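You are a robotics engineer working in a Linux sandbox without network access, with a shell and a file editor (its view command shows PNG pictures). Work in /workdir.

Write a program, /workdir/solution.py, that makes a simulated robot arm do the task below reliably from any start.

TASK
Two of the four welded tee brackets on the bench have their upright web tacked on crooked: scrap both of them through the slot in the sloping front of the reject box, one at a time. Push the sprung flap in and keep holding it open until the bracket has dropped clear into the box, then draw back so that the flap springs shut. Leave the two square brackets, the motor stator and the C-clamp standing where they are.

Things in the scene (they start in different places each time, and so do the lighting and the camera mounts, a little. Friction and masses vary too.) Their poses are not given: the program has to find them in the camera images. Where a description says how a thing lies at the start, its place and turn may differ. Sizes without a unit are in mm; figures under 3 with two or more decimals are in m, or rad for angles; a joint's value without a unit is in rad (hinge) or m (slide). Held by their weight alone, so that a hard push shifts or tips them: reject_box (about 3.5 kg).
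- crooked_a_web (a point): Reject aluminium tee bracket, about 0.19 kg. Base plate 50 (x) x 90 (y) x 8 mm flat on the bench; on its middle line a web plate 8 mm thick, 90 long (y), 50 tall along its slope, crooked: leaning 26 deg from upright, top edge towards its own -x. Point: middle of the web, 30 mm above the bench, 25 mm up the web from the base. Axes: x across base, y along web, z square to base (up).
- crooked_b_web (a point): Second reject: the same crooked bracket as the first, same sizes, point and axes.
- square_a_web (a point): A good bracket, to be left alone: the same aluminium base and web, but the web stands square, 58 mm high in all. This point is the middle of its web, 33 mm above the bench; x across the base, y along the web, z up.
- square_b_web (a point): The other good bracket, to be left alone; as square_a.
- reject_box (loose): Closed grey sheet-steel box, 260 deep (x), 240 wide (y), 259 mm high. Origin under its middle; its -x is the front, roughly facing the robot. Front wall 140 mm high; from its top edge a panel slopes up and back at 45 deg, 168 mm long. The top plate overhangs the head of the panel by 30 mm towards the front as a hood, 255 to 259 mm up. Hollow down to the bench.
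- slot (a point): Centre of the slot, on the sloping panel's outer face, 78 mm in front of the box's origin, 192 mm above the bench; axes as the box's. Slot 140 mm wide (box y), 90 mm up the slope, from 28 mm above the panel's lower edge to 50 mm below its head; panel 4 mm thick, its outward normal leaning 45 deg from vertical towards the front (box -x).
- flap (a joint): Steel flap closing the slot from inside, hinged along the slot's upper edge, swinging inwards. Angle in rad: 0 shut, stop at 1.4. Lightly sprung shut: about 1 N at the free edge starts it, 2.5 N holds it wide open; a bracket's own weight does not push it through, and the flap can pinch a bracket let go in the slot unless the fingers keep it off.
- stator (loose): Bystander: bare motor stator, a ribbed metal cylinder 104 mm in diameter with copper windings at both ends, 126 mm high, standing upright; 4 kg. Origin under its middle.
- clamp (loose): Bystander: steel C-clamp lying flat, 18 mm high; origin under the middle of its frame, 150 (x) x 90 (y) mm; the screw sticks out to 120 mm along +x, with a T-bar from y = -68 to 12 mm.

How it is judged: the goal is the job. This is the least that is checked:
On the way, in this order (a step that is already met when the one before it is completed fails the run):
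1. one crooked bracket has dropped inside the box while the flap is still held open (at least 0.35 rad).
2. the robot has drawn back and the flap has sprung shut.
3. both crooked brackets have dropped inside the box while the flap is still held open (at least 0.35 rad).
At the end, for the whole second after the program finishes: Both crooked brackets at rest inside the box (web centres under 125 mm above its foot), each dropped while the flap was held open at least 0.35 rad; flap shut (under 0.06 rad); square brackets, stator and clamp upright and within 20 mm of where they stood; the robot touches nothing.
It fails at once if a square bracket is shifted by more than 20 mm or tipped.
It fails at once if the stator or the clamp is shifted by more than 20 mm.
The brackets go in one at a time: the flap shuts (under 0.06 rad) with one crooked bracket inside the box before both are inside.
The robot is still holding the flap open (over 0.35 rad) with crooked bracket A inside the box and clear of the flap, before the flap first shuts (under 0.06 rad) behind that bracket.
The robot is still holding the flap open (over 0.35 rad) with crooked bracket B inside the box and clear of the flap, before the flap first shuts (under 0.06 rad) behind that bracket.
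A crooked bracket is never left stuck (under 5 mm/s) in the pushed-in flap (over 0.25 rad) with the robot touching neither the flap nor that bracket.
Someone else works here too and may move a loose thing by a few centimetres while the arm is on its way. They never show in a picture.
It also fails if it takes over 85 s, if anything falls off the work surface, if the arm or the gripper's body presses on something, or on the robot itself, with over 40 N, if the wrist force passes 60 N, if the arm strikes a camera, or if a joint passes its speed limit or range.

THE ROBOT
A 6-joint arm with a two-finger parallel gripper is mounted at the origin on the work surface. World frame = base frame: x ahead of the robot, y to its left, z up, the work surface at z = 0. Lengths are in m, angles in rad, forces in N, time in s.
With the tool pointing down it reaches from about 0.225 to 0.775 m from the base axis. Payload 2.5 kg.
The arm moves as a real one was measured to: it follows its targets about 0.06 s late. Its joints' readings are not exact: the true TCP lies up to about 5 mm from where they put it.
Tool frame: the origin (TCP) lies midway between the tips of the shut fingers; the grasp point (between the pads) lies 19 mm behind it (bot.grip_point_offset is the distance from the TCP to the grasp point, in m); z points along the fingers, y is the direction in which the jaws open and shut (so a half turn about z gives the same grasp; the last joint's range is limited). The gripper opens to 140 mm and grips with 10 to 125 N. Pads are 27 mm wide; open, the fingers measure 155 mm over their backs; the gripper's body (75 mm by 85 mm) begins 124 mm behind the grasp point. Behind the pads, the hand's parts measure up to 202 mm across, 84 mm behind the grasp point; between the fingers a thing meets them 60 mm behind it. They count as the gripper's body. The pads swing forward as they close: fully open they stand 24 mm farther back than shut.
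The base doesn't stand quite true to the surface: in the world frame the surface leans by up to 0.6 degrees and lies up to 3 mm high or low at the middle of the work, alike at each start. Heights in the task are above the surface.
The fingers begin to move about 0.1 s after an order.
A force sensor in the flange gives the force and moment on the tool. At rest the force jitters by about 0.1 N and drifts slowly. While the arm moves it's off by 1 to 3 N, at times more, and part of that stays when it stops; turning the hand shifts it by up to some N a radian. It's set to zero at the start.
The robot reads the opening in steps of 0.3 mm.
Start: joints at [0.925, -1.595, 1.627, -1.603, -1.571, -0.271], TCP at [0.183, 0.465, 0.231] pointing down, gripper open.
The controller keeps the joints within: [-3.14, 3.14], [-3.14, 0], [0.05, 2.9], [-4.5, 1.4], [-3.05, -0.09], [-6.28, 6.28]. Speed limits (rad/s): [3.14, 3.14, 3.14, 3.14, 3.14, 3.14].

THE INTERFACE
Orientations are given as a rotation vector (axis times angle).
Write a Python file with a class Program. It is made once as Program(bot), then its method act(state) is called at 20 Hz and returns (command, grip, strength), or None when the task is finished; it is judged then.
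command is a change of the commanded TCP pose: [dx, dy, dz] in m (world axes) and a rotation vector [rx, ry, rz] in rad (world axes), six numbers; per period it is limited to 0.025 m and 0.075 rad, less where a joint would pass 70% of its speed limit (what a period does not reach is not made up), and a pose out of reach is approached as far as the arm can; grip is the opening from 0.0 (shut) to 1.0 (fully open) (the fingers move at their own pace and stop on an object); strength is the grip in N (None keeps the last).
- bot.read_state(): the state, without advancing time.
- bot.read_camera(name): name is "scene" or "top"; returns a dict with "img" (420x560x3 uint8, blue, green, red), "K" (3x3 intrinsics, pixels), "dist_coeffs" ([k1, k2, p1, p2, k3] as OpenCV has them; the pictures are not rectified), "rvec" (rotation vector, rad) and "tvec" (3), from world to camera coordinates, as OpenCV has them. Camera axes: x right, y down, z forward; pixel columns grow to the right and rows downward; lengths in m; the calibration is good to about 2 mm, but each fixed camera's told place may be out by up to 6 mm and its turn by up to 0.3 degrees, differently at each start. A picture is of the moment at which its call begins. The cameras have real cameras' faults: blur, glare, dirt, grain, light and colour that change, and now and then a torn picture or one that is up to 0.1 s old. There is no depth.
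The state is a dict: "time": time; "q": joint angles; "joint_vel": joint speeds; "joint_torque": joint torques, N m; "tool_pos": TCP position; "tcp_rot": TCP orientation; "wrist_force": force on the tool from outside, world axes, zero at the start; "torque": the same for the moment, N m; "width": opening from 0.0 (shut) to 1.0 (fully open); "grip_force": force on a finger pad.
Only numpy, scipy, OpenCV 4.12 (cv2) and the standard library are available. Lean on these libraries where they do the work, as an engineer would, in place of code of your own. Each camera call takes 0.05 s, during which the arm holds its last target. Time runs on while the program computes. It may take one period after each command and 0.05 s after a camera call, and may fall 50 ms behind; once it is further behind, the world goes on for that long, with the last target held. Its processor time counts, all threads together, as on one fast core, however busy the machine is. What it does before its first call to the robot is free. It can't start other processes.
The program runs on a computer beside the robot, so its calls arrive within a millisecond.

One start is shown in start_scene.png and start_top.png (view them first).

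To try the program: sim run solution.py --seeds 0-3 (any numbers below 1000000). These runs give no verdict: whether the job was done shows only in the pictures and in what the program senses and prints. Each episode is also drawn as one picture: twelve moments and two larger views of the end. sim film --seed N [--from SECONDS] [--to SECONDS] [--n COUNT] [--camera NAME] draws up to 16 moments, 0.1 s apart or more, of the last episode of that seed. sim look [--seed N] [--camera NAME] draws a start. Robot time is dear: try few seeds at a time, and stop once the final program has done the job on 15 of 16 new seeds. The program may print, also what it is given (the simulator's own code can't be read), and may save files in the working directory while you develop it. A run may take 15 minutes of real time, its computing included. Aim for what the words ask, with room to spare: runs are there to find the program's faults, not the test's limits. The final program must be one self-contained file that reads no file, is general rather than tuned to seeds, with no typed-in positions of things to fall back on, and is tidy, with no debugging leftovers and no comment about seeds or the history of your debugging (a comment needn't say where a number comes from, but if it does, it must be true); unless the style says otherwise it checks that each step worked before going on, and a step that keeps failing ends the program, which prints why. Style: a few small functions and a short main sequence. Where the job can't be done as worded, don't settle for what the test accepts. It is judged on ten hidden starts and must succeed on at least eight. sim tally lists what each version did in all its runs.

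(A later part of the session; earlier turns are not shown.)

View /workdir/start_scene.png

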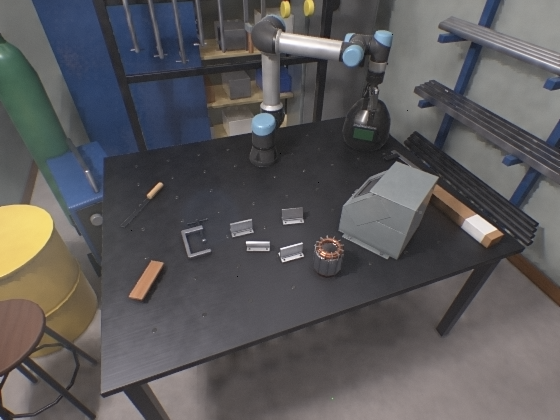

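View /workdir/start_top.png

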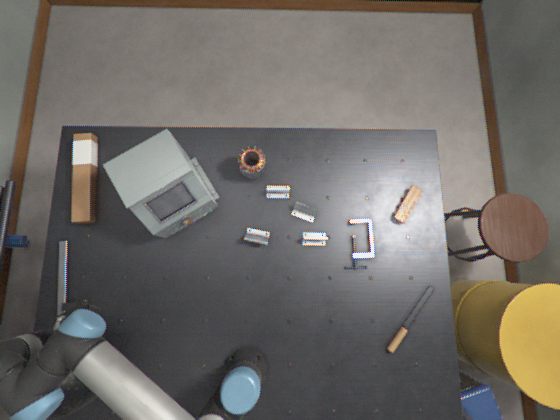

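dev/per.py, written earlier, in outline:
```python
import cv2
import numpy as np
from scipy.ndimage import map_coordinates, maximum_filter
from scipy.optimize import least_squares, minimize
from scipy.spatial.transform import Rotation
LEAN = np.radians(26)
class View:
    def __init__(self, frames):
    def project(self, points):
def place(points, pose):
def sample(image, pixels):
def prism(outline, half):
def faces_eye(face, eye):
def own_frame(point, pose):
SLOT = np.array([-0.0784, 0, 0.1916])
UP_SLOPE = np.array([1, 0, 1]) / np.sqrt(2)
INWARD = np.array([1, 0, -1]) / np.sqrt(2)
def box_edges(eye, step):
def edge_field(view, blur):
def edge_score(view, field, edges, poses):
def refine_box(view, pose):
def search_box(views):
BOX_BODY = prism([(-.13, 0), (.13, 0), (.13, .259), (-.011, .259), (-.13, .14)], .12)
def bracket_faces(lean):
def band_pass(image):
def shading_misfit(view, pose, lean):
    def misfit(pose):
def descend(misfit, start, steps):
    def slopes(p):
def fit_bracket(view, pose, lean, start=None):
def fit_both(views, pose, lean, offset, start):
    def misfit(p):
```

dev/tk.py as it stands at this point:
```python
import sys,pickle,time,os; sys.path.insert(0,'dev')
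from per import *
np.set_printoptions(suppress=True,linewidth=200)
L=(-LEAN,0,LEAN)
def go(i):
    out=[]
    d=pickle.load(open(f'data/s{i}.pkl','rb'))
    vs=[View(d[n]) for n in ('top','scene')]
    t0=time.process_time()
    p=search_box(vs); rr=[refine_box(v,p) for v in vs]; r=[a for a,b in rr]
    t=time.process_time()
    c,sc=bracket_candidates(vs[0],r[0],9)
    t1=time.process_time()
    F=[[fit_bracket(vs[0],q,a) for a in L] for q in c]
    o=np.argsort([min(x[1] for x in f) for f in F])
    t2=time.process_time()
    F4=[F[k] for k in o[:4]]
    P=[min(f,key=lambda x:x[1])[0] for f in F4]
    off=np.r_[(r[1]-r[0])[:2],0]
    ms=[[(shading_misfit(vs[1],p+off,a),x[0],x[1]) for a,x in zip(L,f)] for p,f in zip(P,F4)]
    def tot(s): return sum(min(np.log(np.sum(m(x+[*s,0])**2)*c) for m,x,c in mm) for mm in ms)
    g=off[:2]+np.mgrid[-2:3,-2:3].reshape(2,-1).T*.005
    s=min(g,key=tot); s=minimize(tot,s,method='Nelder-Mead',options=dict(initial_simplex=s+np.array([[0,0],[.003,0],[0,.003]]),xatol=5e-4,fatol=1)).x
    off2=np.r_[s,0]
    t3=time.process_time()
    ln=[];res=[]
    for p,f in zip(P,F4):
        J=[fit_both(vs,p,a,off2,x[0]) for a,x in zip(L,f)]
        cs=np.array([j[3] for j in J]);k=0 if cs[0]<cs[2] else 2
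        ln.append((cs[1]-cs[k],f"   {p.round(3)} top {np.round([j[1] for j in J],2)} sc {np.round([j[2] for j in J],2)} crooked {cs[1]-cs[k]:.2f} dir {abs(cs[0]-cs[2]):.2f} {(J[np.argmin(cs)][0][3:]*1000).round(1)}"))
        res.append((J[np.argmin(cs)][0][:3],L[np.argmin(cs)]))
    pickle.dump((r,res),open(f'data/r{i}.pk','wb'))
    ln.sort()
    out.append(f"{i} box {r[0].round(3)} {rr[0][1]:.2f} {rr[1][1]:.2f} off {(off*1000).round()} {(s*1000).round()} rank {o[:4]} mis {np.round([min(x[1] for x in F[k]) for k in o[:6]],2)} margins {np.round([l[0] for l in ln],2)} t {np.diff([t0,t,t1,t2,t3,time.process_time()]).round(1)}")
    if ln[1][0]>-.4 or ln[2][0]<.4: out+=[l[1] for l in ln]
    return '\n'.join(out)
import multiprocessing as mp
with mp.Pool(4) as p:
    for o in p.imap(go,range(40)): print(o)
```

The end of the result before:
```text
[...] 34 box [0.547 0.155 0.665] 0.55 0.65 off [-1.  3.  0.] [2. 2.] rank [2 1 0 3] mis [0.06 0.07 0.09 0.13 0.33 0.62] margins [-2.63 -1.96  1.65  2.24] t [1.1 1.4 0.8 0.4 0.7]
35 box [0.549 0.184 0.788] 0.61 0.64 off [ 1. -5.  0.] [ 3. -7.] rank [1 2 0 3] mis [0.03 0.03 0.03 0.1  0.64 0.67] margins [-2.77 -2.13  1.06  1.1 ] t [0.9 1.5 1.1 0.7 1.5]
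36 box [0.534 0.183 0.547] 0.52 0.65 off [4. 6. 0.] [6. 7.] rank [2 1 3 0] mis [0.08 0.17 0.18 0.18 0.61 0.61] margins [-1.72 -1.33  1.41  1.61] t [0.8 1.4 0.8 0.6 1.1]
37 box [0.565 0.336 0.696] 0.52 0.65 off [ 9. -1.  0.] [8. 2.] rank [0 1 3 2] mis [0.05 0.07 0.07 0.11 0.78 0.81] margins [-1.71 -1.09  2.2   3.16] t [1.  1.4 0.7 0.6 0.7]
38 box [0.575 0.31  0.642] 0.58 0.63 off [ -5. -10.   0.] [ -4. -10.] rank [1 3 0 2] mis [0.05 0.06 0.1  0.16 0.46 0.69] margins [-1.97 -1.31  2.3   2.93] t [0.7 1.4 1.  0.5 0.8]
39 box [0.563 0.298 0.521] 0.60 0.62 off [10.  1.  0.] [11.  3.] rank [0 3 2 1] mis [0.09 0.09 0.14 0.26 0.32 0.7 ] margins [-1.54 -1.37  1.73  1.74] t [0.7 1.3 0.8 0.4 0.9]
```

```bash
cd /workdir; cat > dev/ov.py <<'E'
import sys,pickle,time,os; sys.path.insert(0,'dev')
from per import *
np.set_printoptions(suppress=True,linewidth=200)
rows=[]
for i in range(40):
    r,res=pickle.load(open(f'data/r{i}.pk','rb'))
    for p,a in res:
        if a==0: continue
        p=p+[0,0,np.pi*(a<0)]
        ax=place([[-s*np.sin(LEAN),0,.03+s*np.cos(LEAN)] for s in np.arange(0,.4,.02)],p)
        q=np.array([own_frame(x,r[0]) for x in ax])
        d=np.linalg.norm(np.maximum(abs(q-[0,0,.13])-[.13,.12,.13],0),axis=1)
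        d=np.maximum(d,-(q-SLOT)@INWARD-.02)
        nb=min(np.linalg.norm(p[:2]-o[:2]) for o,_ in res if np.linalg.norm(p[:2]-o[:2])>0)
        print(i,p[:2].round(2),'leandir',round(np.degrees((p[2])%(2*np.pi)-np.pi)),'boxdist %.3f at %.2f'%(d.min(),d.argmin()*.02),'nb %.3f'%nb) if d.min()<.15 or nb<.115 else None
    if i in (10,11,12,14,19,25):
        d=pickle.load(open(f'data/s{i}.pkl','rb'))
        vs=[View(d[n]) for n in ('top','scene')]
        row=[]
        for p,a in res:
            for v in vs:
                c=v.project(place([[0,0,.025]],p))[0].round()
                im=cv2.cvtColor(cv2.normalize(cv2.resize(cv2.getRectSubPix(v.grey,(45,45),tuple(c)),None,fx=5.,fy=5.,interpolation=cv2.INTER_CUBIC),None,0,255,32).astype('u1'),8)
                if v is vs[0]:
                  for f in bracket_faces(a)[8:]:
                    cv2.polylines(im,[((v.project(place(f[0],p))-c+22.5)*5).astype('i4')],True,(0,0,255) if a else (0,255,0),1)
                row.append(im)
        rows.append(np.hstack(row))
cv2.imwrite('pics/m.png',np.vstack(rows))
E
python3 dev/ov.py
```

View /workdir/pics/m.png

```text
2 [ 0.68 -0.15] leandir 142 boxdist 0.118 at 0.26 nb 0.157
2 [0.51 0.01] leandir 131 boxdist 0.107 at 0.00 nb 0.229
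3 [ 0.53 -0.02] leandir -50 boxdist 0.074 at 0.00 nb 0.189
7 [ 0.71 -0.06] leandir 110 boxdist 0.129 at 0.32 nb 0.216
8 [ 0.54 -0.  ] leandir 42 boxdist 0.087 at 0.26 nb 0.186
9 [ 0.68 -0.18] leandir 78 boxdist 0.124 at 0.30 nb 0.153
11 [ 0.45 -0.05] leandir 177 boxdist 0.135 at 0.00 nb 0.213
12 [ 0.64 -0.26] leandir 82 boxdist 0.130 at 0.30 nb 0.149
16 [ 0.57 -0.1 ] leandir 102 boxdist 0.047 at 0.18 nb 0.094
17 [0.46 0.  ] leandir -110 boxdist 0.085 at 0.00 nb 0.217
18 [0.45 0.05] leandir 59 boxdist 0.012 at 0.18 nb 0.256
19 [ 0.54 -0.14] leandir 79 boxdist 0.093 at 0.30 nb 0.152
19 [ 0.58 -0.33] leandir 163 boxdist 0.371 at 0.28 nb 0.099
22 [ 0.44 -0.13] leandir -174 boxdist 0.286 at 0.00 nb 0.109
24 [ 0.56 -0.19] leandir 100 boxdist 0.176 at 0.34 nb 0.108
24 [ 0.42 -0.08] leandir 79 boxdist 0.129 at 0.22 nb 0.179
25 [ 0.54 -0.18] leandir -15 boxdist 0.125 at 0.06 nb 0.099
26 [ 0.51 -0.01] leandir -180 boxdist 0.140 at 0.00 nb 0.189
27 [ 0.49 -0.15] leandir -94 boxdist 0.138 at 0.00 nb 0.116
29 [ 0.43 -0.18] leandir -3 boxdist 0.140 at 0.16 nb 0.137
30 [ 0.54 -0.02] leandir 130 boxdist 0.109 at 0.00 nb 0.146
31 [ 0.59 -0.18] leandir -168 boxdist 0.327 at 0.00 nb 0.113
34 [ 0.44 -0.08] leandir -90 boxdist 0.104 at 0.00 nb 0.201
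36 [ 0.55 -0.24] leandir -147 boxdist 0.258 at 0.00 nb 0.113
38 [0.59 0.01] leandir -87 boxdist 0.132 at 0.00 nb 0.177
39 [0.46 0.02] leandir 162 boxdist 0.120 at 0.00 nb 0.259
```

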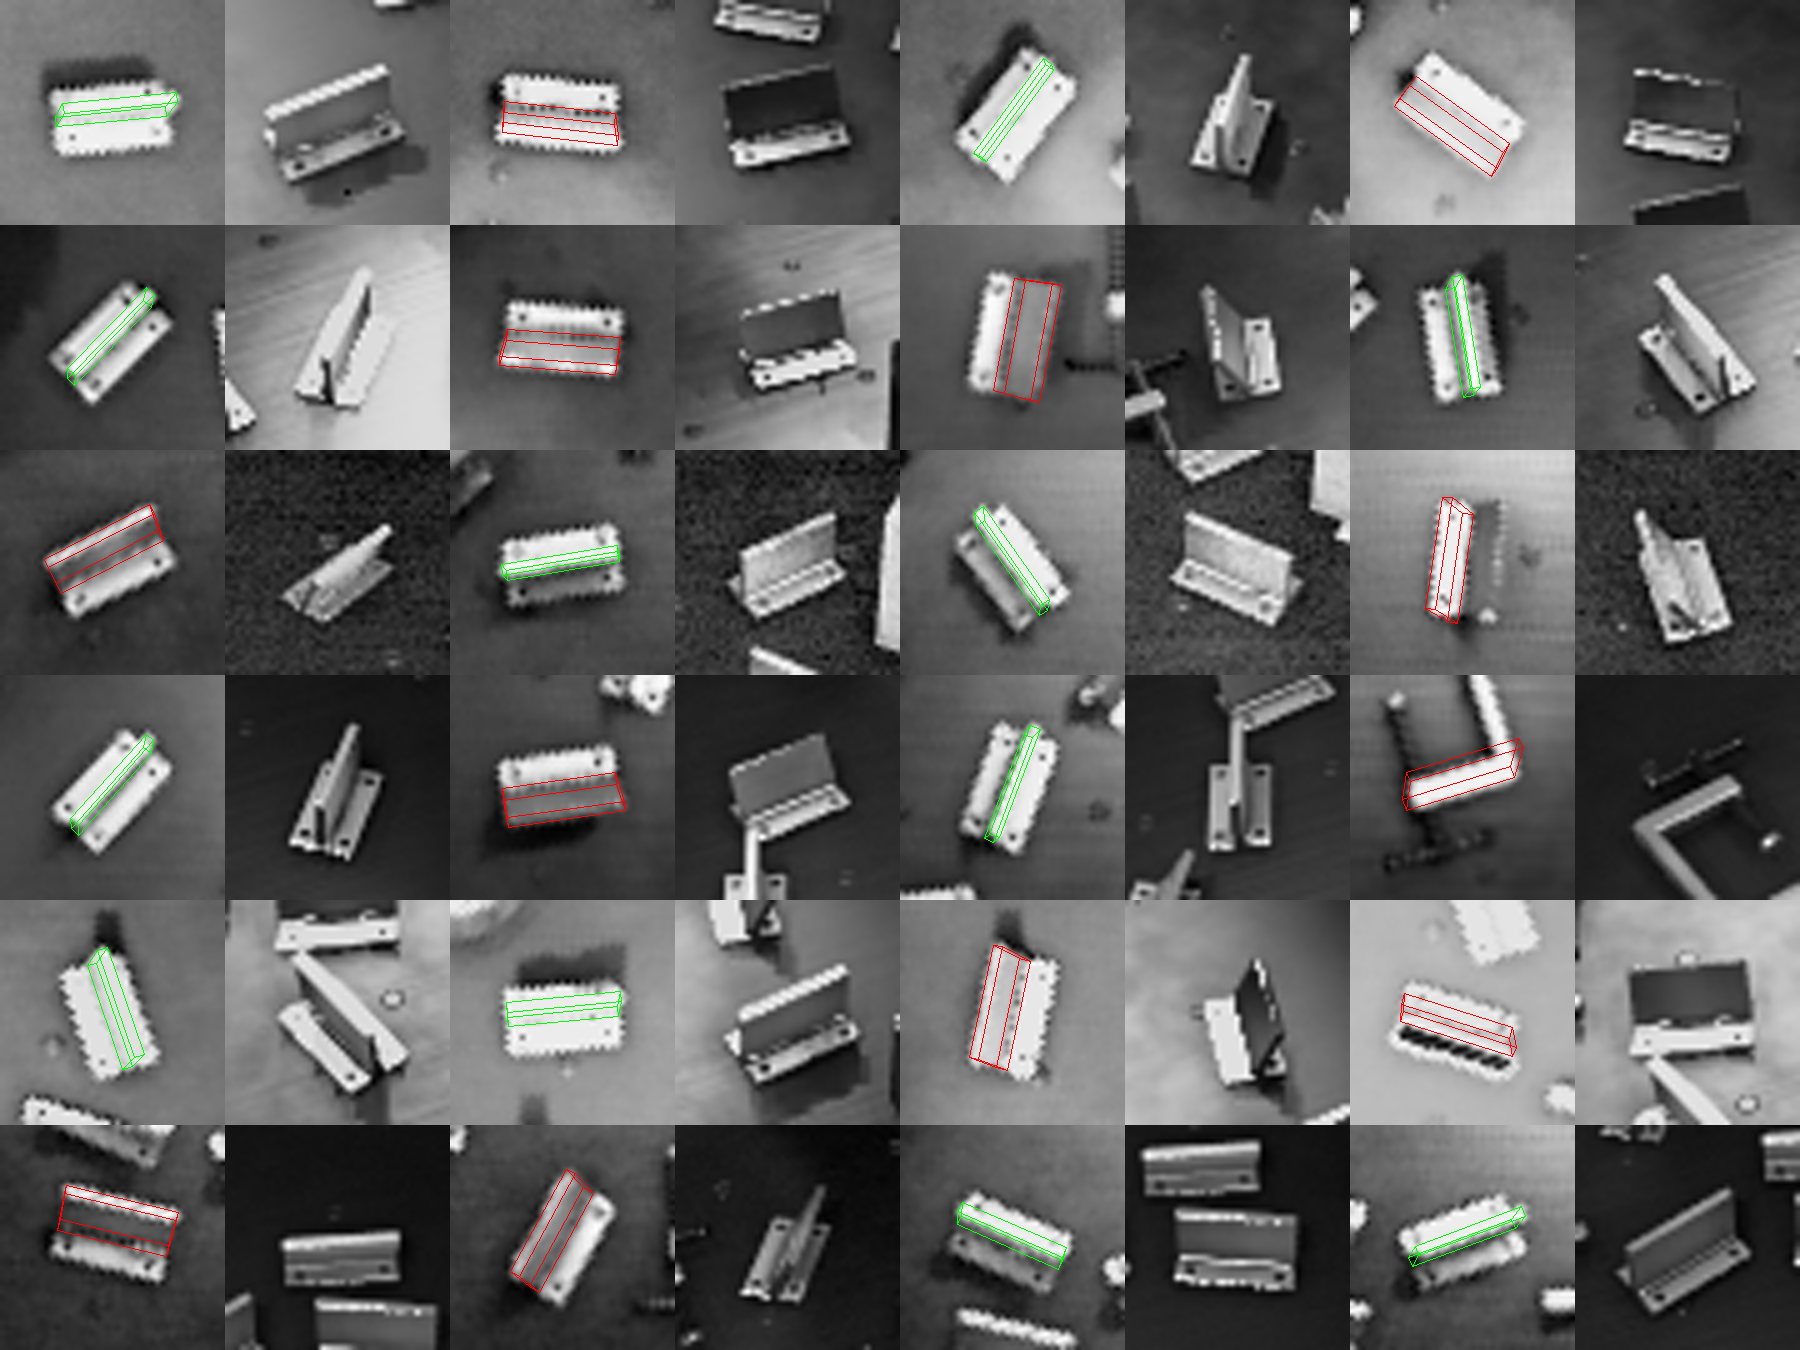

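```bash
cd /workdir; cat > dev/v3.py <<'E'
import sys,pickle; sys.path.insert(0,'dev')
from per import *
ims=[]
for i in (14,16,18,19):
    d=pickle.load(open(f'data/s{i}.pkl','rb'))
    v=View(d['top']); r,_=pickle.load(open(f'data/r{i}.pk','rb'))
    c,sc=bracket_candidates(v,r[0],12)
    row=[]
    for n in ('top','scene'):
        v=View(d[n])
        im=cv2.resize(np.median([x['img'] for x in d[n]],0).astype('u1'),None,fx=2.5,fy=2.5,interpolation=2)
        for k,q in enumerate(c): cv2.putText(im,str(k),tuple((v.project(np.r_[q[:2],0])*2.5).astype(int)),0,.5,(0,0,255))
        row.append(im[300:720,300:1100])
    ims.append(np.hstack(row))
cv2.imwrite('pics/m.png',np.vstack(ims))
E
python3 dev/v3.py
```

View /workdir/pics/m.png

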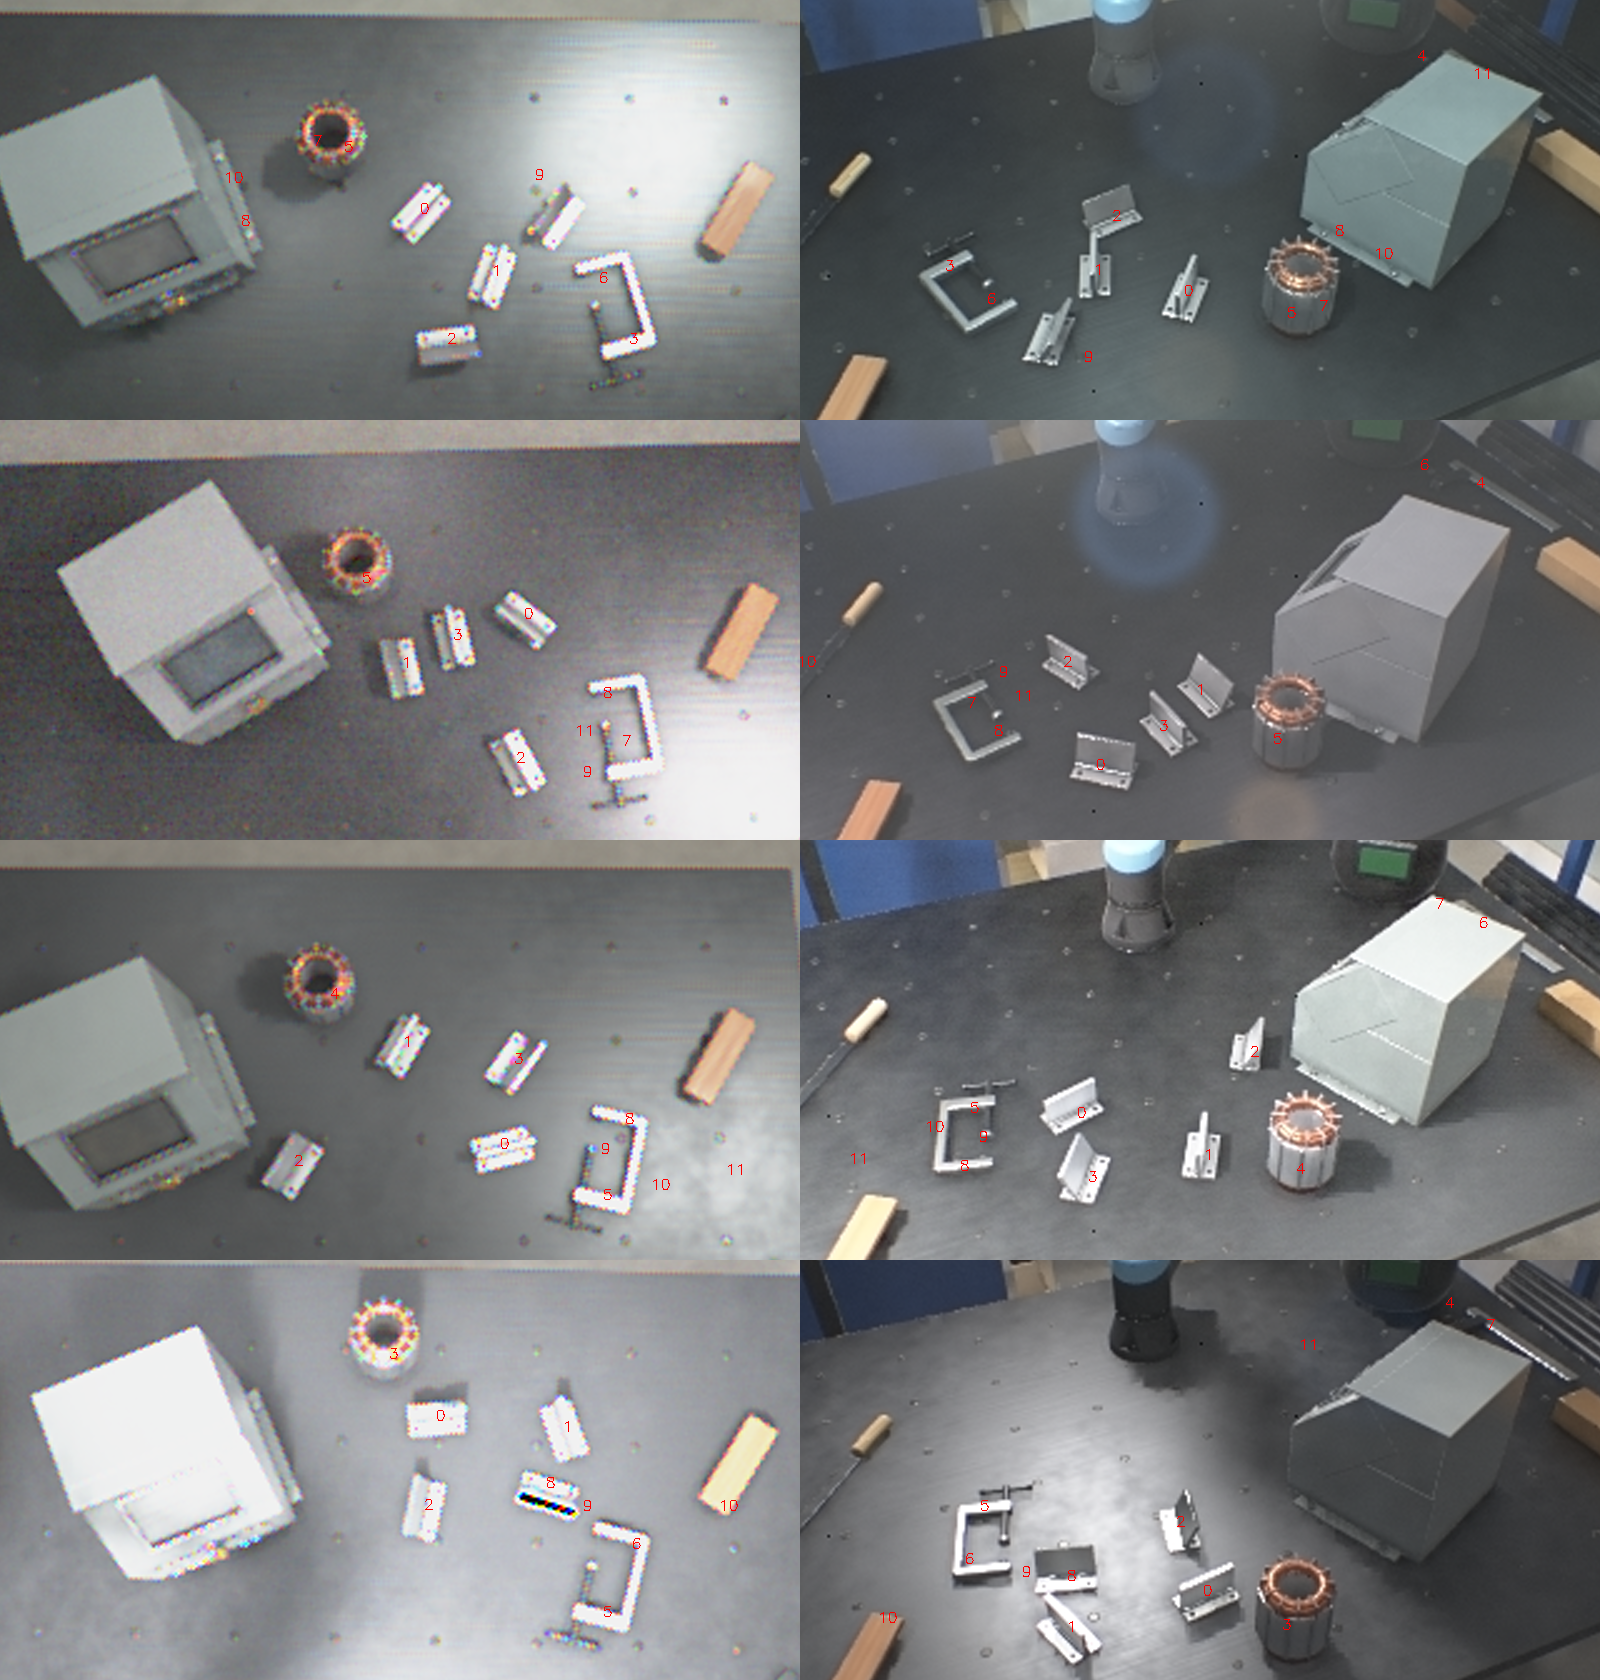

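```bash
cd /workdir; cat > dev/vision.py <<'E'
"""Scrap the two crooked tee brackets through the sprung flap of the reject box."""
from collections import namedtuple

import cv2
import numpy as np
from scipy.ndimage import map_coordinates
from scipy.optimize import least_squares, minimize
from scipy.spatial.transform import Rotation

cv2.setNumThreads(1)

# Things on the bench have a pose (x, y, yaw); their shapes are given in their own frames.
LEAN = np.radians(26)
LEANS = (-LEAN, 0.0, LEAN)
WEB_ROOT, WEB_LENGTH = 0.008, 0.050
BOX_PROFILE = [(-0.13, 0), (0.13, 0), (0.13, 0.259), (-0.011, 0.259), (-0.13, 0.14)]
BOX_HALF_WIDTH, BOX_HEIGHT, HOOD_FRONT = 0.12, 0.259, -0.041
SLOT = np.array([-0.078, 0, 0.192])
UP_SLOPE = np.array([1, 0, 1]) / np.sqrt(2)
INWARD = np.array([1, 0, -1]) / np.sqrt(2)
STATOR_RADIUS, STATOR_HEIGHT = 0.052, 0.126
SQUARE = np.array([[-1, -1], [1, -1], [1, 1], [-1, 1]])
SLOT_CORNERS = SLOT + SQUARE @ [0.045 * UP_SLOPE, [0, 0.07, 0]]

Bracket = namedtuple("Bracket", "pose crookedness")


class Failure(Exception):
    """A step that could not be made to work."""


# ---------------------------------------------------------------- geometry

def place(points, pose):
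    """World positions of a thing's points (n, 3) for one pose or an array of poses."""
    x, y, yaw = np.moveaxis(np.asarray(pose), -1, 0)[..., None]
    px, py, pz = np.asarray(points).T
    c, s = np.cos(yaw), np.sin(yaw)
    return np.stack([x + c * px - s * py, y + s * px + c * py, pz + 0 * x], axis=-1)


def own_frame(points, pose):
    """The inverse of place."""
    return (points - [pose[0], pose[1], 0]) @ Rotation.from_euler("z", pose[2]).as_matrix()


def prism(profile, half_width):
    """Outward-wound faces of an anticlockwise (x, z) profile drawn out along y."""
    near, far = (np.insert(np.array(profile, float), 1, y, axis=1) for y in (-half_width, half_width))
    return [np.array([near[i], near[i - 1], far[i - 1], far[i]]) for i in range(len(near))] + [near, far[::-1]]


def rectangle(x, y, z, half_x, half_y):
    return np.c_[SQUARE * [half_x, half_y] + [x, y], np.full(4, z)]


def faces_eye(face, eye):
    return np.cross(face[1] - face[0], face[2] - face[1]) @ (eye - face[0]) > 0


def sides(face):
    return list(zip(face, np.roll(face, 1, axis=0)))


def dotted(lines, step):
    """Rows of (point, direction), about `step` apart, along the given line segments."""
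    rows = []
    for a, b in lines:
        length = np.linalg.norm(b - a)
        count = max(round(length / step), 1)
        rows += [np.r_[a + (b - a) * (i + 0.5) / count, (b - a) / length] for i in range(count)]
    return np.array(rows)


def web_point(lean, height):
    """The point `height` up the middle of a bracket's web."""
    return np.array([-height * np.sin(lean), 0, WEB_ROOT + height * np.cos(lean)])


def box_edges(eye, step):
    """The box's edges as an eye in the box's frame sees them."""
    body = [(a, b) for face in prism(BOX_PROFILE, BOX_HALF_WIDTH) if faces_eye(face, eye)
            for a, b in sides(face) if max(a[2], b[2]) > 0 and min(a[2], b[2]) < BOX_HEIGHT]
    edges = dotted(body + sides(SLOT_CORNERS) * int(faces_eye(SLOT_CORNERS, eye)), step)
    edges = edges[np.unique(edges[:, :3].round(4), axis=0, return_index=True)[1]]
    lid = rectangle((0.13 + HOOD_FRONT) / 2, 0, BOX_HEIGHT, (0.13 - HOOD_FRONT) / 2, BOX_HALF_WIDTH)
    sight = eye - edges[:, :3]
    at_lid = edges[:, :2] + sight[:, :2] * (BOX_HEIGHT - edges[:, 2:3]) / sight[:, 2:]
    hidden = np.all((at_lid > lid[0, :2]) & (at_lid < lid[2, :2]), axis=1)
    return np.vstack([edges[~hidden], dotted(sides(lid), step)])


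def bracket_edges(lean):
    """The outlines of a bracket's base and web."""
    root, top, end = web_point(lean, 0), web_point(lean, WEB_LENGTH), np.array([0, 0.045, 0])
    web = [(top - end, top + end), (root - end, top - end), (root + end, top + end)]
    return dotted(sides(rectangle(0, 0, WEB_ROOT, 0.025, 0.045)) + web, 0.02)


def bracket_faces(lean):
    """A bracket's faces in drawing order, each a list of quadrilaterals of one shade."""
    root, top = web_point(lean, 0)[::2], web_point(lean, WEB_LENGTH)[::2]
    foot, across = [0.004 / np.cos(lean), 0], 0.004 * np.array([np.cos(lean), np.sin(lean)])
    base = prism([(-0.025, 0), (0.025, 0), (0.025, WEB_ROOT), (-0.025, WEB_ROOT)], 0.045)
    web = prism([root - foot, root + foot, top + across, top - across], 0.045)
    holes = [rectangle(x, y, WEB_ROOT, 0.003, 0.003) for x, y in SQUARE * [0.0155, 0.0335]]
    welds = [rectangle(0, 0, WEB_ROOT, 0.009, 0.043)]
    return [[face] for face in base] + [holes, welds] + [[face] for face in web]


# ---------------------------------------------------------------- vision

def blur(image, sigma):
    return cv2.GaussianBlur(image, (0, 0), sigma)


def band_pass(image):
    return blur(image, 0.8) - blur(image, 3)


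class View:
    """One camera's undistorted picture, averaged over frames with the outliers clipped."""

    def __init__(self, frames):
        camera = frames[0]
        stack = np.float32([cv2.cvtColor(frame["img"], cv2.COLOR_BGR2YCrCb)[..., :2] for frame in frames])
        middle = np.sort(stack, axis=0)[len(stack) // 2]
        mean = np.clip(stack, middle - 12, middle + 12).mean(axis=0)
        self.grey, self.red = cv2.split(cv2.undistort(mean, camera["K"], camera["dist_coeffs"]))
        turn = cv2.Rodrigues(camera["rvec"])[0]
        self.matrix = camera["K"] @ np.c_[turn, camera["tvec"]]
        self.eye = -turn.T @ camera["tvec"]
        # Edge strength (0 to 1) at twice the gradient's angle, so that dark and light sides count alike.
        down, right = np.gradient(blur(self.grey, 0.9))
        slope = np.hypot(down, right) + 1e-6
        self.edges = np.dstack([right ** 2 - down ** 2, 2 * right * down]) / (slope * (slope + 6))[..., None]

    def project(self, points):
        rays = points @ self.matrix[:, :3].T + self.matrix[:, 3]
        return rays[..., :2] / rays[..., 2:]

    def sample(self, image, points):
        return map_coordinates(image, np.moveaxis(self.project(points), -1, 0)[::-1], order=1)

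    def edge_scorer(self, sigma):
        """A function of (edges, poses): how well a model's edges lie on the picture's, up to 1."""
        cos, sin = cv2.split(blur(self.edges, sigma))

        def score(edges, poses):
            points = place(edges[:, :3], poses)
            along = self.project(place(edges[:, :3] + 0.002 * edges[:, 3:], poses)) - self.project(points)
            twice = 2 * np.arctan2(along[..., 1], along[..., 0])
            return -np.mean(self.sample(cos, points) * np.cos(twice) + self.sample(sin, points) * np.sin(twice), -1)
        return score


def climb(score, start, steps):
    """The local maximum of score, and its value."""
    simplex = start + np.vstack([np.zeros(len(steps)), np.diag(steps)])
    fit = minimize(lambda p: -score(p), start, method="Nelder-Mead",
                   options=dict(initial_simplex=simplex, xatol=3e-4, fatol=1e-2))
    return fit.x, -fit.fun


def search_box(views):
    """Rough pose of the box, anywhere within reach and roughly facing the robot."""
    radius, bearing, turn = np.mgrid[0.4:0.92:0.02, -1.2:1.2:0.03, -0.6:0.61:0.12].reshape(3, -1)
    poses = np.c_[radius * np.cos(bearing), radius * np.sin(bearing), bearing + turn]
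    scorers = [view.edge_scorer(3) for view in views]
    from_above = box_edges(np.array([-0.5, 0, views[0].eye[2]]), 0.06)
    poses = poses[np.argsort(-scorers[0](from_above, poses))[:40]]
    return max(poses, key=lambda pose: sum(score(box_edges(own_frame(view.eye, pose), 0.025), pose)
                                           for view, score in zip(views, scorers)))


def fit_box(view, pose):
    """The box's pose in one view, from a guess, and its edge score."""
    edges = box_edges(own_frame(view.eye, pose), 0.008)
    for sigma in (2.0, 0.5):
        score = view.edge_scorer(sigma)
        pose, quality = climb(lambda p: score(edges, p), pose, sigma * np.array([0.004, 0.004, 0.02]))
    return pose, quality


def bench_grid(step):
    """Places on the bench within the arm's reach."""
    xy = np.mgrid[0.2:0.85:step, -0.7:0.7:step].reshape(2, -1).T
    return xy[np.linalg.norm(xy, axis=1) < 0.85]


def find_stator(top):
    """The stator's place, from its ring of copper windings."""
    xy = bench_grid(0.008)
    turns = np.linspace(0, 2 * np.pi, 12, endpoint=False)
    circle, centres = np.c_[np.cos(turns), np.sin(turns), 0 * turns], np.insert(xy, 2, STATOR_HEIGHT, axis=1)
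    red = blur(top.red, 1.5)
    bore, ring, outside = (top.sample(red, centres[:, None] + r * circle) for r in (0.008, 0.036, 0.075))
    return xy[np.argmax(np.percentile(ring - np.maximum(bore, outside), 25, axis=1))]


def bracket_candidates(views, offset, box, count):
    """The likeliest places of brackets, each as its best pose for each of LEANS."""
    xy = bench_grid(0.007)
    xy = xy[np.abs(own_frame(np.insert(xy, 2, 0, axis=1), box)).max(axis=1) > 0.16]
    busy = [view.sample(blur(np.linalg.norm(view.edges, axis=2), 6), np.insert(xy, 2, 0.02, axis=1)) for view in views]
    in_box_shade = cv2.convexHull(np.float32(views[0].project(place(np.vstack(prism(BOX_PROFILE, BOX_HALF_WIDTH)), box))))
    free = [cv2.pointPolygonTest(in_box_shade, p, False) < 0 for p in views[0].project(np.insert(xy, 2, 0, axis=1))]
    xy = xy[np.argsort(-busy[0] * busy[1] * free)[:1500]]
    poses = np.vstack([np.insert(xy, 2, yaw, axis=1) for yaw in np.arange(0, np.pi, np.pi / 15)])
    top, side = (view.edge_scorer(1.0) for view in views)
    scores = np.array([top(edges, poses) + side(edges, poses + offset) for edges in map(bracket_edges, LEANS)])
    candidates = []
    for _ in range(count):
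        distance = np.linalg.norm(poses[:, :2] - poses[scores.max(axis=0).argmax(), :2], axis=1)
        candidates.append(poses[np.where(distance < 0.02, scores, -np.inf).argmax(axis=1)])
        scores[:, distance < 0.06] = -np.inf
    return candidates


def shading_misfit(view, pose, lean):
    """A function of pose: what a flat-shaded bracket leaves unexplained of the unit-norm patch round `pose`."""
    size, fine = 45, 4
    centre = view.project(place([[0, 0, 0.025]], pose))[0].round()
    origin = centre - size // 2
    envelope = place(np.vstack([rectangle(0, 0, z, 0.026, 0.045) for z in (0, 0.055)]), pose)
    near = cv2.fillConvexPoly(np.zeros((size, size), np.uint8),
                              cv2.convexHull(np.int32(view.project(envelope) - origin + 0.5)), 1)
    near = cv2.dilate(near, cv2.getStructuringElement(cv2.MORPH_ELLIPSE, (7, 7))) > 0
    patch = band_pass(cv2.getRectSubPix(view.grey, (size, size), tuple(centre)))[near]
    patch /= np.linalg.norm(patch) + 1e-6
    faces = [face for face in bracket_faces(lean) if faces_eye(face[0], own_frame(view.eye, pose))]
    corners = np.vstack([quad for face in faces for quad in face])
    labels = [i + 1 for i, face in enumerate(faces) for _ in face]
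    one_hot = np.eye(len(faces) + 1, dtype=np.float32)[:, 1:]

    def misfit(pose):
        quads = (view.project(place(corners, pose)) - origin + 0.5) * fine - 0.5
        drawing = np.zeros((size * fine, size * fine), np.uint8)
        for label, quad in zip(labels, quads.reshape(-1, 4, 2)):
            cv2.fillConvexPoly(drawing, np.int32(quad * 16 + 0.5), label, shift=4)
        layers = band_pass(cv2.resize(one_hot.take(drawing, axis=0), (size, size), interpolation=cv2.INTER_AREA))[near]
        return patch - layers @ np.linalg.solve(layers.T @ layers + 0.05 * np.eye(len(faces)), layers.T @ patch)
    return misfit


def fit_bracket(views, centre, start, lean, offset, stiffness):
    """Fit one lean to both views, the offset between them on a spring. Gives (cost, pose, offset)."""
    top, side = shading_misfit(views[0], centre, lean), shading_misfit(views[1], centre + offset, lean)
    steps = np.array([0.001, 0.001, 0.03, 0.001, 0.001])

    def misfit(p):
        return np.r_[top(p[:3]), side(p[:3] + offset + [*p[3:], 0]), stiffness * p[3:]]

    def slopes(p):
        return np.array([misfit(p + d) - misfit(p - d) for d in np.diag(steps)]).T / (2 * steps)

    fit = least_squares(misfit, np.r_[start, 0, 0], slopes, x_scale=steps, method="lm", ftol=0.02, max_nfev=6)
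    in_top = np.sum(top(fit.x[:3]) ** 2)
    return np.log((in_top + 0.02) * (2 * fit.cost - in_top + 0.02)), fit.x[:3], offset + [*fit.x[3:], 0]


def find_brackets(views, offset, box, count):
    """The `count` brackets on the bench, most crooked first, posed as the top camera sees them."""
    rough = [[fit_bracket(views, np.r_[starts[:, :2].mean(axis=0), starts[1, 2]], start, lean, offset, 10)
              for start, lean in zip(starts, LEANS)] for starts in bracket_candidates(views, offset, box, count + 2)]
    best = sorted((min(fits, key=lambda fit: fit[0]) for fits in rough), key=lambda fit: fit[0])
    print("   rough", np.round([b[0] for b in best], 2), end=" ")
    offset = np.median([fit[2] for fit in best[:count]], axis=0)
    brackets = []
    for _, centre, _ in best[:count]:
        left, square, right = (fit_bracket(views, centre, centre, lean, offset, 40) for lean in LEANS)
        cost, pose = (right[0], right[1]) if right[0] < left[0] else (left[0], left[1] + [0, 0, np.pi])
        brackets.append(Bracket(pose, square[0] - cost))
    return sorted(brackets, key=lambda bracket: -bracket.crookedness), offset
E
cat > dev/tk2.py <<'E'
import sys,pickle,time,os; sys.path.insert(0,'dev')
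from vision import *
import io,contextlib
np.set_printoptions(suppress=True,linewidth=200)
def go(i):
    d=pickle.load(open(f'data/s{i}.pkl','rb'))
    T=[time.process_time()]
    vs=[View(d[n][:5]) for n in ('top','scene')]; T.append(time.process_time())
    p=search_box(vs); rr=[fit_box(v,p) for v in vs]; r=[a for a,b in rr]; T.append(time.process_time())
    st=find_stator(vs[0]); T.append(time.process_time())
    f=io.StringIO()
    with contextlib.redirect_stdout(f):
        bs,off=find_brackets(vs,np.r_[(r[1]-r[0])[:2],0],r[0],4)
    T.append(time.process_time())
    r0,res=pickle.load(open(f'data/r{i}.pk','rb'))
    old=[q+[0,0,np.pi*(a<0)] for q,a in res if a]
    df=[min((np.linalg.norm(b.pose[:2]-q[:2])*1000+abs((b.pose[2]-q[2]+np.pi)%(2*np.pi)-np.pi)*50) for q in old) for b in bs[:2]]
    return f"{i} dbox {np.abs(np.array(r)-r0).max():.3f} st {st.round(2)} {min(np.linalg.norm(st-b.pose[:2]) for b in bs[:2]):.2f} {f.getvalue()} m {np.round([b.crookedness for b in bs],2)} df {np.round(df)} t {np.diff(T).round(1)}"
import multiprocessing as mp
with mp.Pool(4) as p:
    for o in p.imap(go,range(40)): print(o)
E
OMP_NUM_THREADS=1 python3 dev/tk2.py
```

```text
0 dbox 0.003 st [ 0.77 -0.02] 0.31    rough [-4.41 -4.36 -4.2  -3.86 -0.89 -0.55]  m [ 1.26  0.46 -1.66 -2.28] df [0. 0.] t [0.6 1.2 0.  4.7]
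1 dbox 0.001 st [ 0.75 -0.04] 0.30    rough [-4.84 -4.07 -3.94 -3.04 -1.04 -0.5 ]  m [ 2.2   1.91 -0.58 -2.32] df [0. 2.] t [0.6 1.6 0.1 5.1]
2 dbox 0.002 st [ 0.73 -0.  ] 0.15    rough [-4.8  -4.4  -4.37 -2.92 -1.74 -0.58]  m [ 1.92  1.16 -1.08 -1.66] df [1. 1.] t [0.5 1.2 0.1 3.5]
3 dbox 0.001 st [ 0.78 -0.06] 0.25    rough [-5.14 -4.18 -3.91 -3.37 -1.36 -0.71]  m [ 2.83  1.22 -1.55 -1.92] df [0. 0.] t [0.6 1.6 0.1 4.9]
4 dbox 0.001 st [ 0.78 -0.01] 0.18    rough [-4.63 -4.15 -3.98 -3.91 -1.93 -1.23]  m [ 2.73  2.39 -1.33 -2.74] df [0. 1.] t [0.1 0.8 0.  4.5]
5 dbox 0.001 st [ 0.79 -0.08] 0.21    rough [-4.53 -4.16 -4.02 -3.5  -1.1  -0.36]  m [ 2.23  2.15 -1.74 -2.28] df [0. 0.] t [0.2 0.9 0.1 4.8]
6 dbox 0.001 st [0.75 0.  ] 0.22    rough [-4.73 -4.31 -4.18 -4.13 -2.55 -1.1 ]  m [ 1.8   1.47 -1.8  -1.8 ] df [0. 0.] t [0.3 1.4 0.1 6.5]
7 dbox 0.002 st [ 0.82 -0.12] 0.12    rough [-4.35 -3.46 -3.09 -2.87 -2.07 -0.69]  m [ 1.25  1.02 -1.16 -1.9 ] df [0. 0.] t [0.3 1.6 0.1 5.2]
8 dbox 0.001 st [ 0.72 -0.  ] 0.18    rough [-5.22 -4.1  -4.08 -3.63 -1.48 -1.14]  m [ 3.19  1.77 -1.9  -2.25] df [0. 0.] t [0.2 1.5 0.1 5.4]
9 dbox 0.001 st [ 0.78 -0.  ] 0.20    rough [-4.75 -4.42 -4.31 -4.25 -1.51 -1.47]  m [ 2.79  1.88 -1.34 -2.27] df [0. 0.] t [0.1 1.1 0.1 3.7]
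10 dbox 0.000 st [ 0.7  -0.06] 0.23    rough [-4.33 -3.93 -3.9  -2.96 -1.5  -0.85]  m [ 0.49  0.24 -1.41 -2.31] df [0. 0.] t [0.2 1.1 0.1 5.1]
11 dbox 0.001 st [ 0.83 -0.05] 0.38    rough [-4.38 -4.17 -4.06 -3.87 -1.82 -0.96]  m [ 1.71  0.32 -1.63 -2.06] df [0. 0.] t [0.2 1.  0.1 6.4]
12 dbox 0.002 st [0.78 0.  ] 0.30    rough [-4.99 -3.87 -3.79 -3.36 -2.18 -0.88]  m [ 2.68  2.27 -0.78 -1.72] df [  0. 165.] t [0.2 1.2 0.1 5.4]
13 dbox 0.002 st [ 0.77 -0.01] 0.26    rough [-5.51 -5.28 -5.1  -4.02 -1.42 -0.94]  m [ 2.74  2.59 -1.45 -2.08] df [0. 0.] t [0.2 1.3 0.1 5.2]
14 dbox 0.001 st [0.7  0.01] 0.36    rough [-4.96 -3.88 -3.72 -2.25 -1.93 -1.17]  m [ 1.58  1.23 -1.85 -2.57] df [  0. 265.] t [0.2 2.1 0.1 3.8]
15 dbox 0.002 st [ 0.78 -0.04] 0.25    rough [-5.09 -5.03 -3.91 -3.44 -1.13 -0.31]  m [ 1.98  1.44 -1.54 -2.46] df [1. 0.] t [0.2 1.7 0.1 4.6]
16 dbox 0.001 st [ 0.72 -0.04] 0.16    rough [-4.65 -3.93 -3.27 -3.26 -1.77 -1.34]  m [ 2.43  0.92 -1.44 -1.45] df [0. 0.] t [0.1 0.9 0.1 4.4]
17 dbox 0.001 st [ 0.7  -0.04] 0.25    rough [-4.81 -4.23 -4.14 -3.93 -1.04 -0.93]  m [ 1.91  1.23 -2.11 -2.47] df [0. 0.] t [0.1 0.8 0.  4. ]
18 dbox 0.003 st [ 0.73 -0.  ] 0.28    rough [-5.28 -4.67 -4.43 -4.4  -1.23 -0.88]  m [ 2.65  2.16 -2.15 -2.56] df [0. 0.] t [0.2 2.3 0.1 4.7]
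19 dbox 0.001 st [ 0.8  -0.07] 0.27    rough [-3.68 -3.33 -3.28 -3.06 -1.87 -1.1 ]  m [ 1.33  0.23 -0.97 -1.49] df [0. 5.] t [0.1 0.6 0.1 4. ]
20 dbox 0.001 st [ 0.74 -0.05] 0.26    rough [-4.11 -3.48 -3.12 -2.76 -1.74 -0.89]  m [ 1.77  1.73 -0.6  -1.39] df [0. 0.] t [0.1 1.6 0.1 3.2]
21 dbox 0.002 st [ 0.75 -0.04] 0.45    rough [-4.39 -4.07 -3.39 -3.34 -1.6  -0.96]  m [ 2.12  1.14 -1.23 -1.39] df [0. 0.] t [0.3 1.5 0.1 4.2]
22 dbox 0.004 st [0.77 0.  ] 0.35    rough [-4.23 -4.16 -3.68 -3.31 -1.51 -1.36]  m [ 1.63  1.42 -0.82 -2.27] df [1. 0.] t [0.1 0.7 0.1 3.5]
23 dbox 0.001 st [ 0.73 -0.04] 0.19    rough [-4.75 -4.28 -3.38 -3.24 -2.11 -1.11]  m [ 2.55  1.37 -1.   -1.02] df [1. 0.] t [0.2 1.1 0.1 5.5]
24 dbox 0.001 st [0.78 0.  ] 0.29    rough [-4.94 -4.78 -3.68 -3.68 -1.92 -1.78]  m [ 2.31  2.29 -1.14 -1.83] df [0. 0.] t [0.2 1.3 0.1 5.4]
25 dbox 0.002 st [ 0.79 -0.07] 0.27    rough [-4.9  -3.73 -3.71 -3.41 -1.76 -1.11]  m [ 2.21  1.43 -0.5  -2.42] df [0. 1.] t [0.1 0.9 0.1 3.4]
26 dbox 0.002 st [ 0.75 -0.04] 0.24    rough [-4.72 -4.57 -4.44 -2.4  -1.86 -1.  ]  m [ 2.52  2.48  1.37 -1.21] df [0. 1.] t [0.1 0.9 0.  4.3]
27 dbox 0.001 st [ 0.78 -0.04] 0.31    rough [-4.24 -3.89 -3.74 -3.28 -1.56 -1.37]  m [ 2.04  1.29 -1.42 -1.72] df [0. 0.] t [0.1 0.6 0.1 3.3]
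28 dbox 0.001 st [0.76 0.02] 0.13    rough [-5.22 -4.96 -4.91 -4.84 -1.99 -1.55]  m [ 3.39  2.96 -1.72 -1.83] df [0. 0.] t [0.2 1.1 0.1 5.4]
29 dbox 0.001 st [ 0.73 -0.04] 0.31    rough [-5.89 -4.55 -3.9  -3.83 -2.91 -1.14]  m [ 3.32  1.36 -1.51 -2.29] df [0. 0.] t [0.2 1.2 0.1 3.7]
30 dbox 0.001 st [ 0.75 -0.04] 0.22    rough [-5.48 -5.38 -4.1  -3.69 -1.6  -1.01]  m [ 3.05  2.88 -2.02 -2.13] df [0. 0.] t [0.2 1.3 0.1 5.1]
31 dbox 0.001 st [ 0.78 -0.03] 0.24    rough [-4.54 -3.94 -3.71 -2.89 -1.57 -0.8 ]  m [ 1.83  1.09 -1.11 -1.39] df [0. 0.] t [0.1 1.  0.  4.3]
32 dbox 0.002 st [0.73 0.02] 0.28    rough [-5.01 -4.89 -4.67 -3.62 -1.65 -0.97]  m [ 2.43  2.12 -1.65 -2.58] df [1. 0.] t [0.1 1.1 0.1 3.6]
33 dbox 0.000 st [ 0.77 -0.07] 0.23    rough [-5.33 -4.   -3.78 -3.31 -0.88 -0.52]  m [ 2.03  1.33 -1.36 -3.59] df [0. 1.] t [0.2 1.  0.1 3.3]
34 dbox 0.001 st [ 0.73 -0.04] 0.29    rough [-5.08 -4.6  -4.42 -3.95 -2.34 -1.17]  m [ 2.2   1.63 -1.96 -2.66] df [0. 1.] t [0.1 0.6 0.  3.2]
35 dbox 0.002 st [ 0.74 -0.02] 0.31    rough [-5.02 -4.84 -4.46 -3.33 -1.55 -0.91]  m [ 1.14  1.06 -2.18 -2.7 ] df [1. 0.] t [0.1 1.1 0.  3.2]
36 dbox 0.001 st [ 0.68 -0.01] 0.26    rough [-4.12 -3.71 -3.63 -3.6  -1.86 -0.97]  m [ 1.66  1.41 -0.89 -1.71] df [0. 1.] t [0.1 0.6 0.  3. ]
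37 dbox 0.001 st [0.75 0.01] 0.19    rough [-5.34 -4.55 -4.43 -4.39 -1.37 -0.89]  m [ 3.14  2.29 -1.11 -1.7 ] df [0. 0.] t [0.1 0.6 0.  3.1]
38 dbox 0.001 st [ 0.76 -0.  ] 0.15    rough [-4.71 -4.15 -3.92 -3.26 -2.85 -1.09]  m [ 2.98  2.23 -1.31 -2.02] df [0. 0.] t [0.1 0.9 0.  2.8]
39 dbox 0.001 st [ 0.75 -0.04] 0.27    rough [-4.85 -4.12 -3.8  -3.31 -1.97 -1.51]  m [ 2.04  1.82 -1.37 -1.54] df [0. 0.] t [0.1 0.5 0.  3.2]
```

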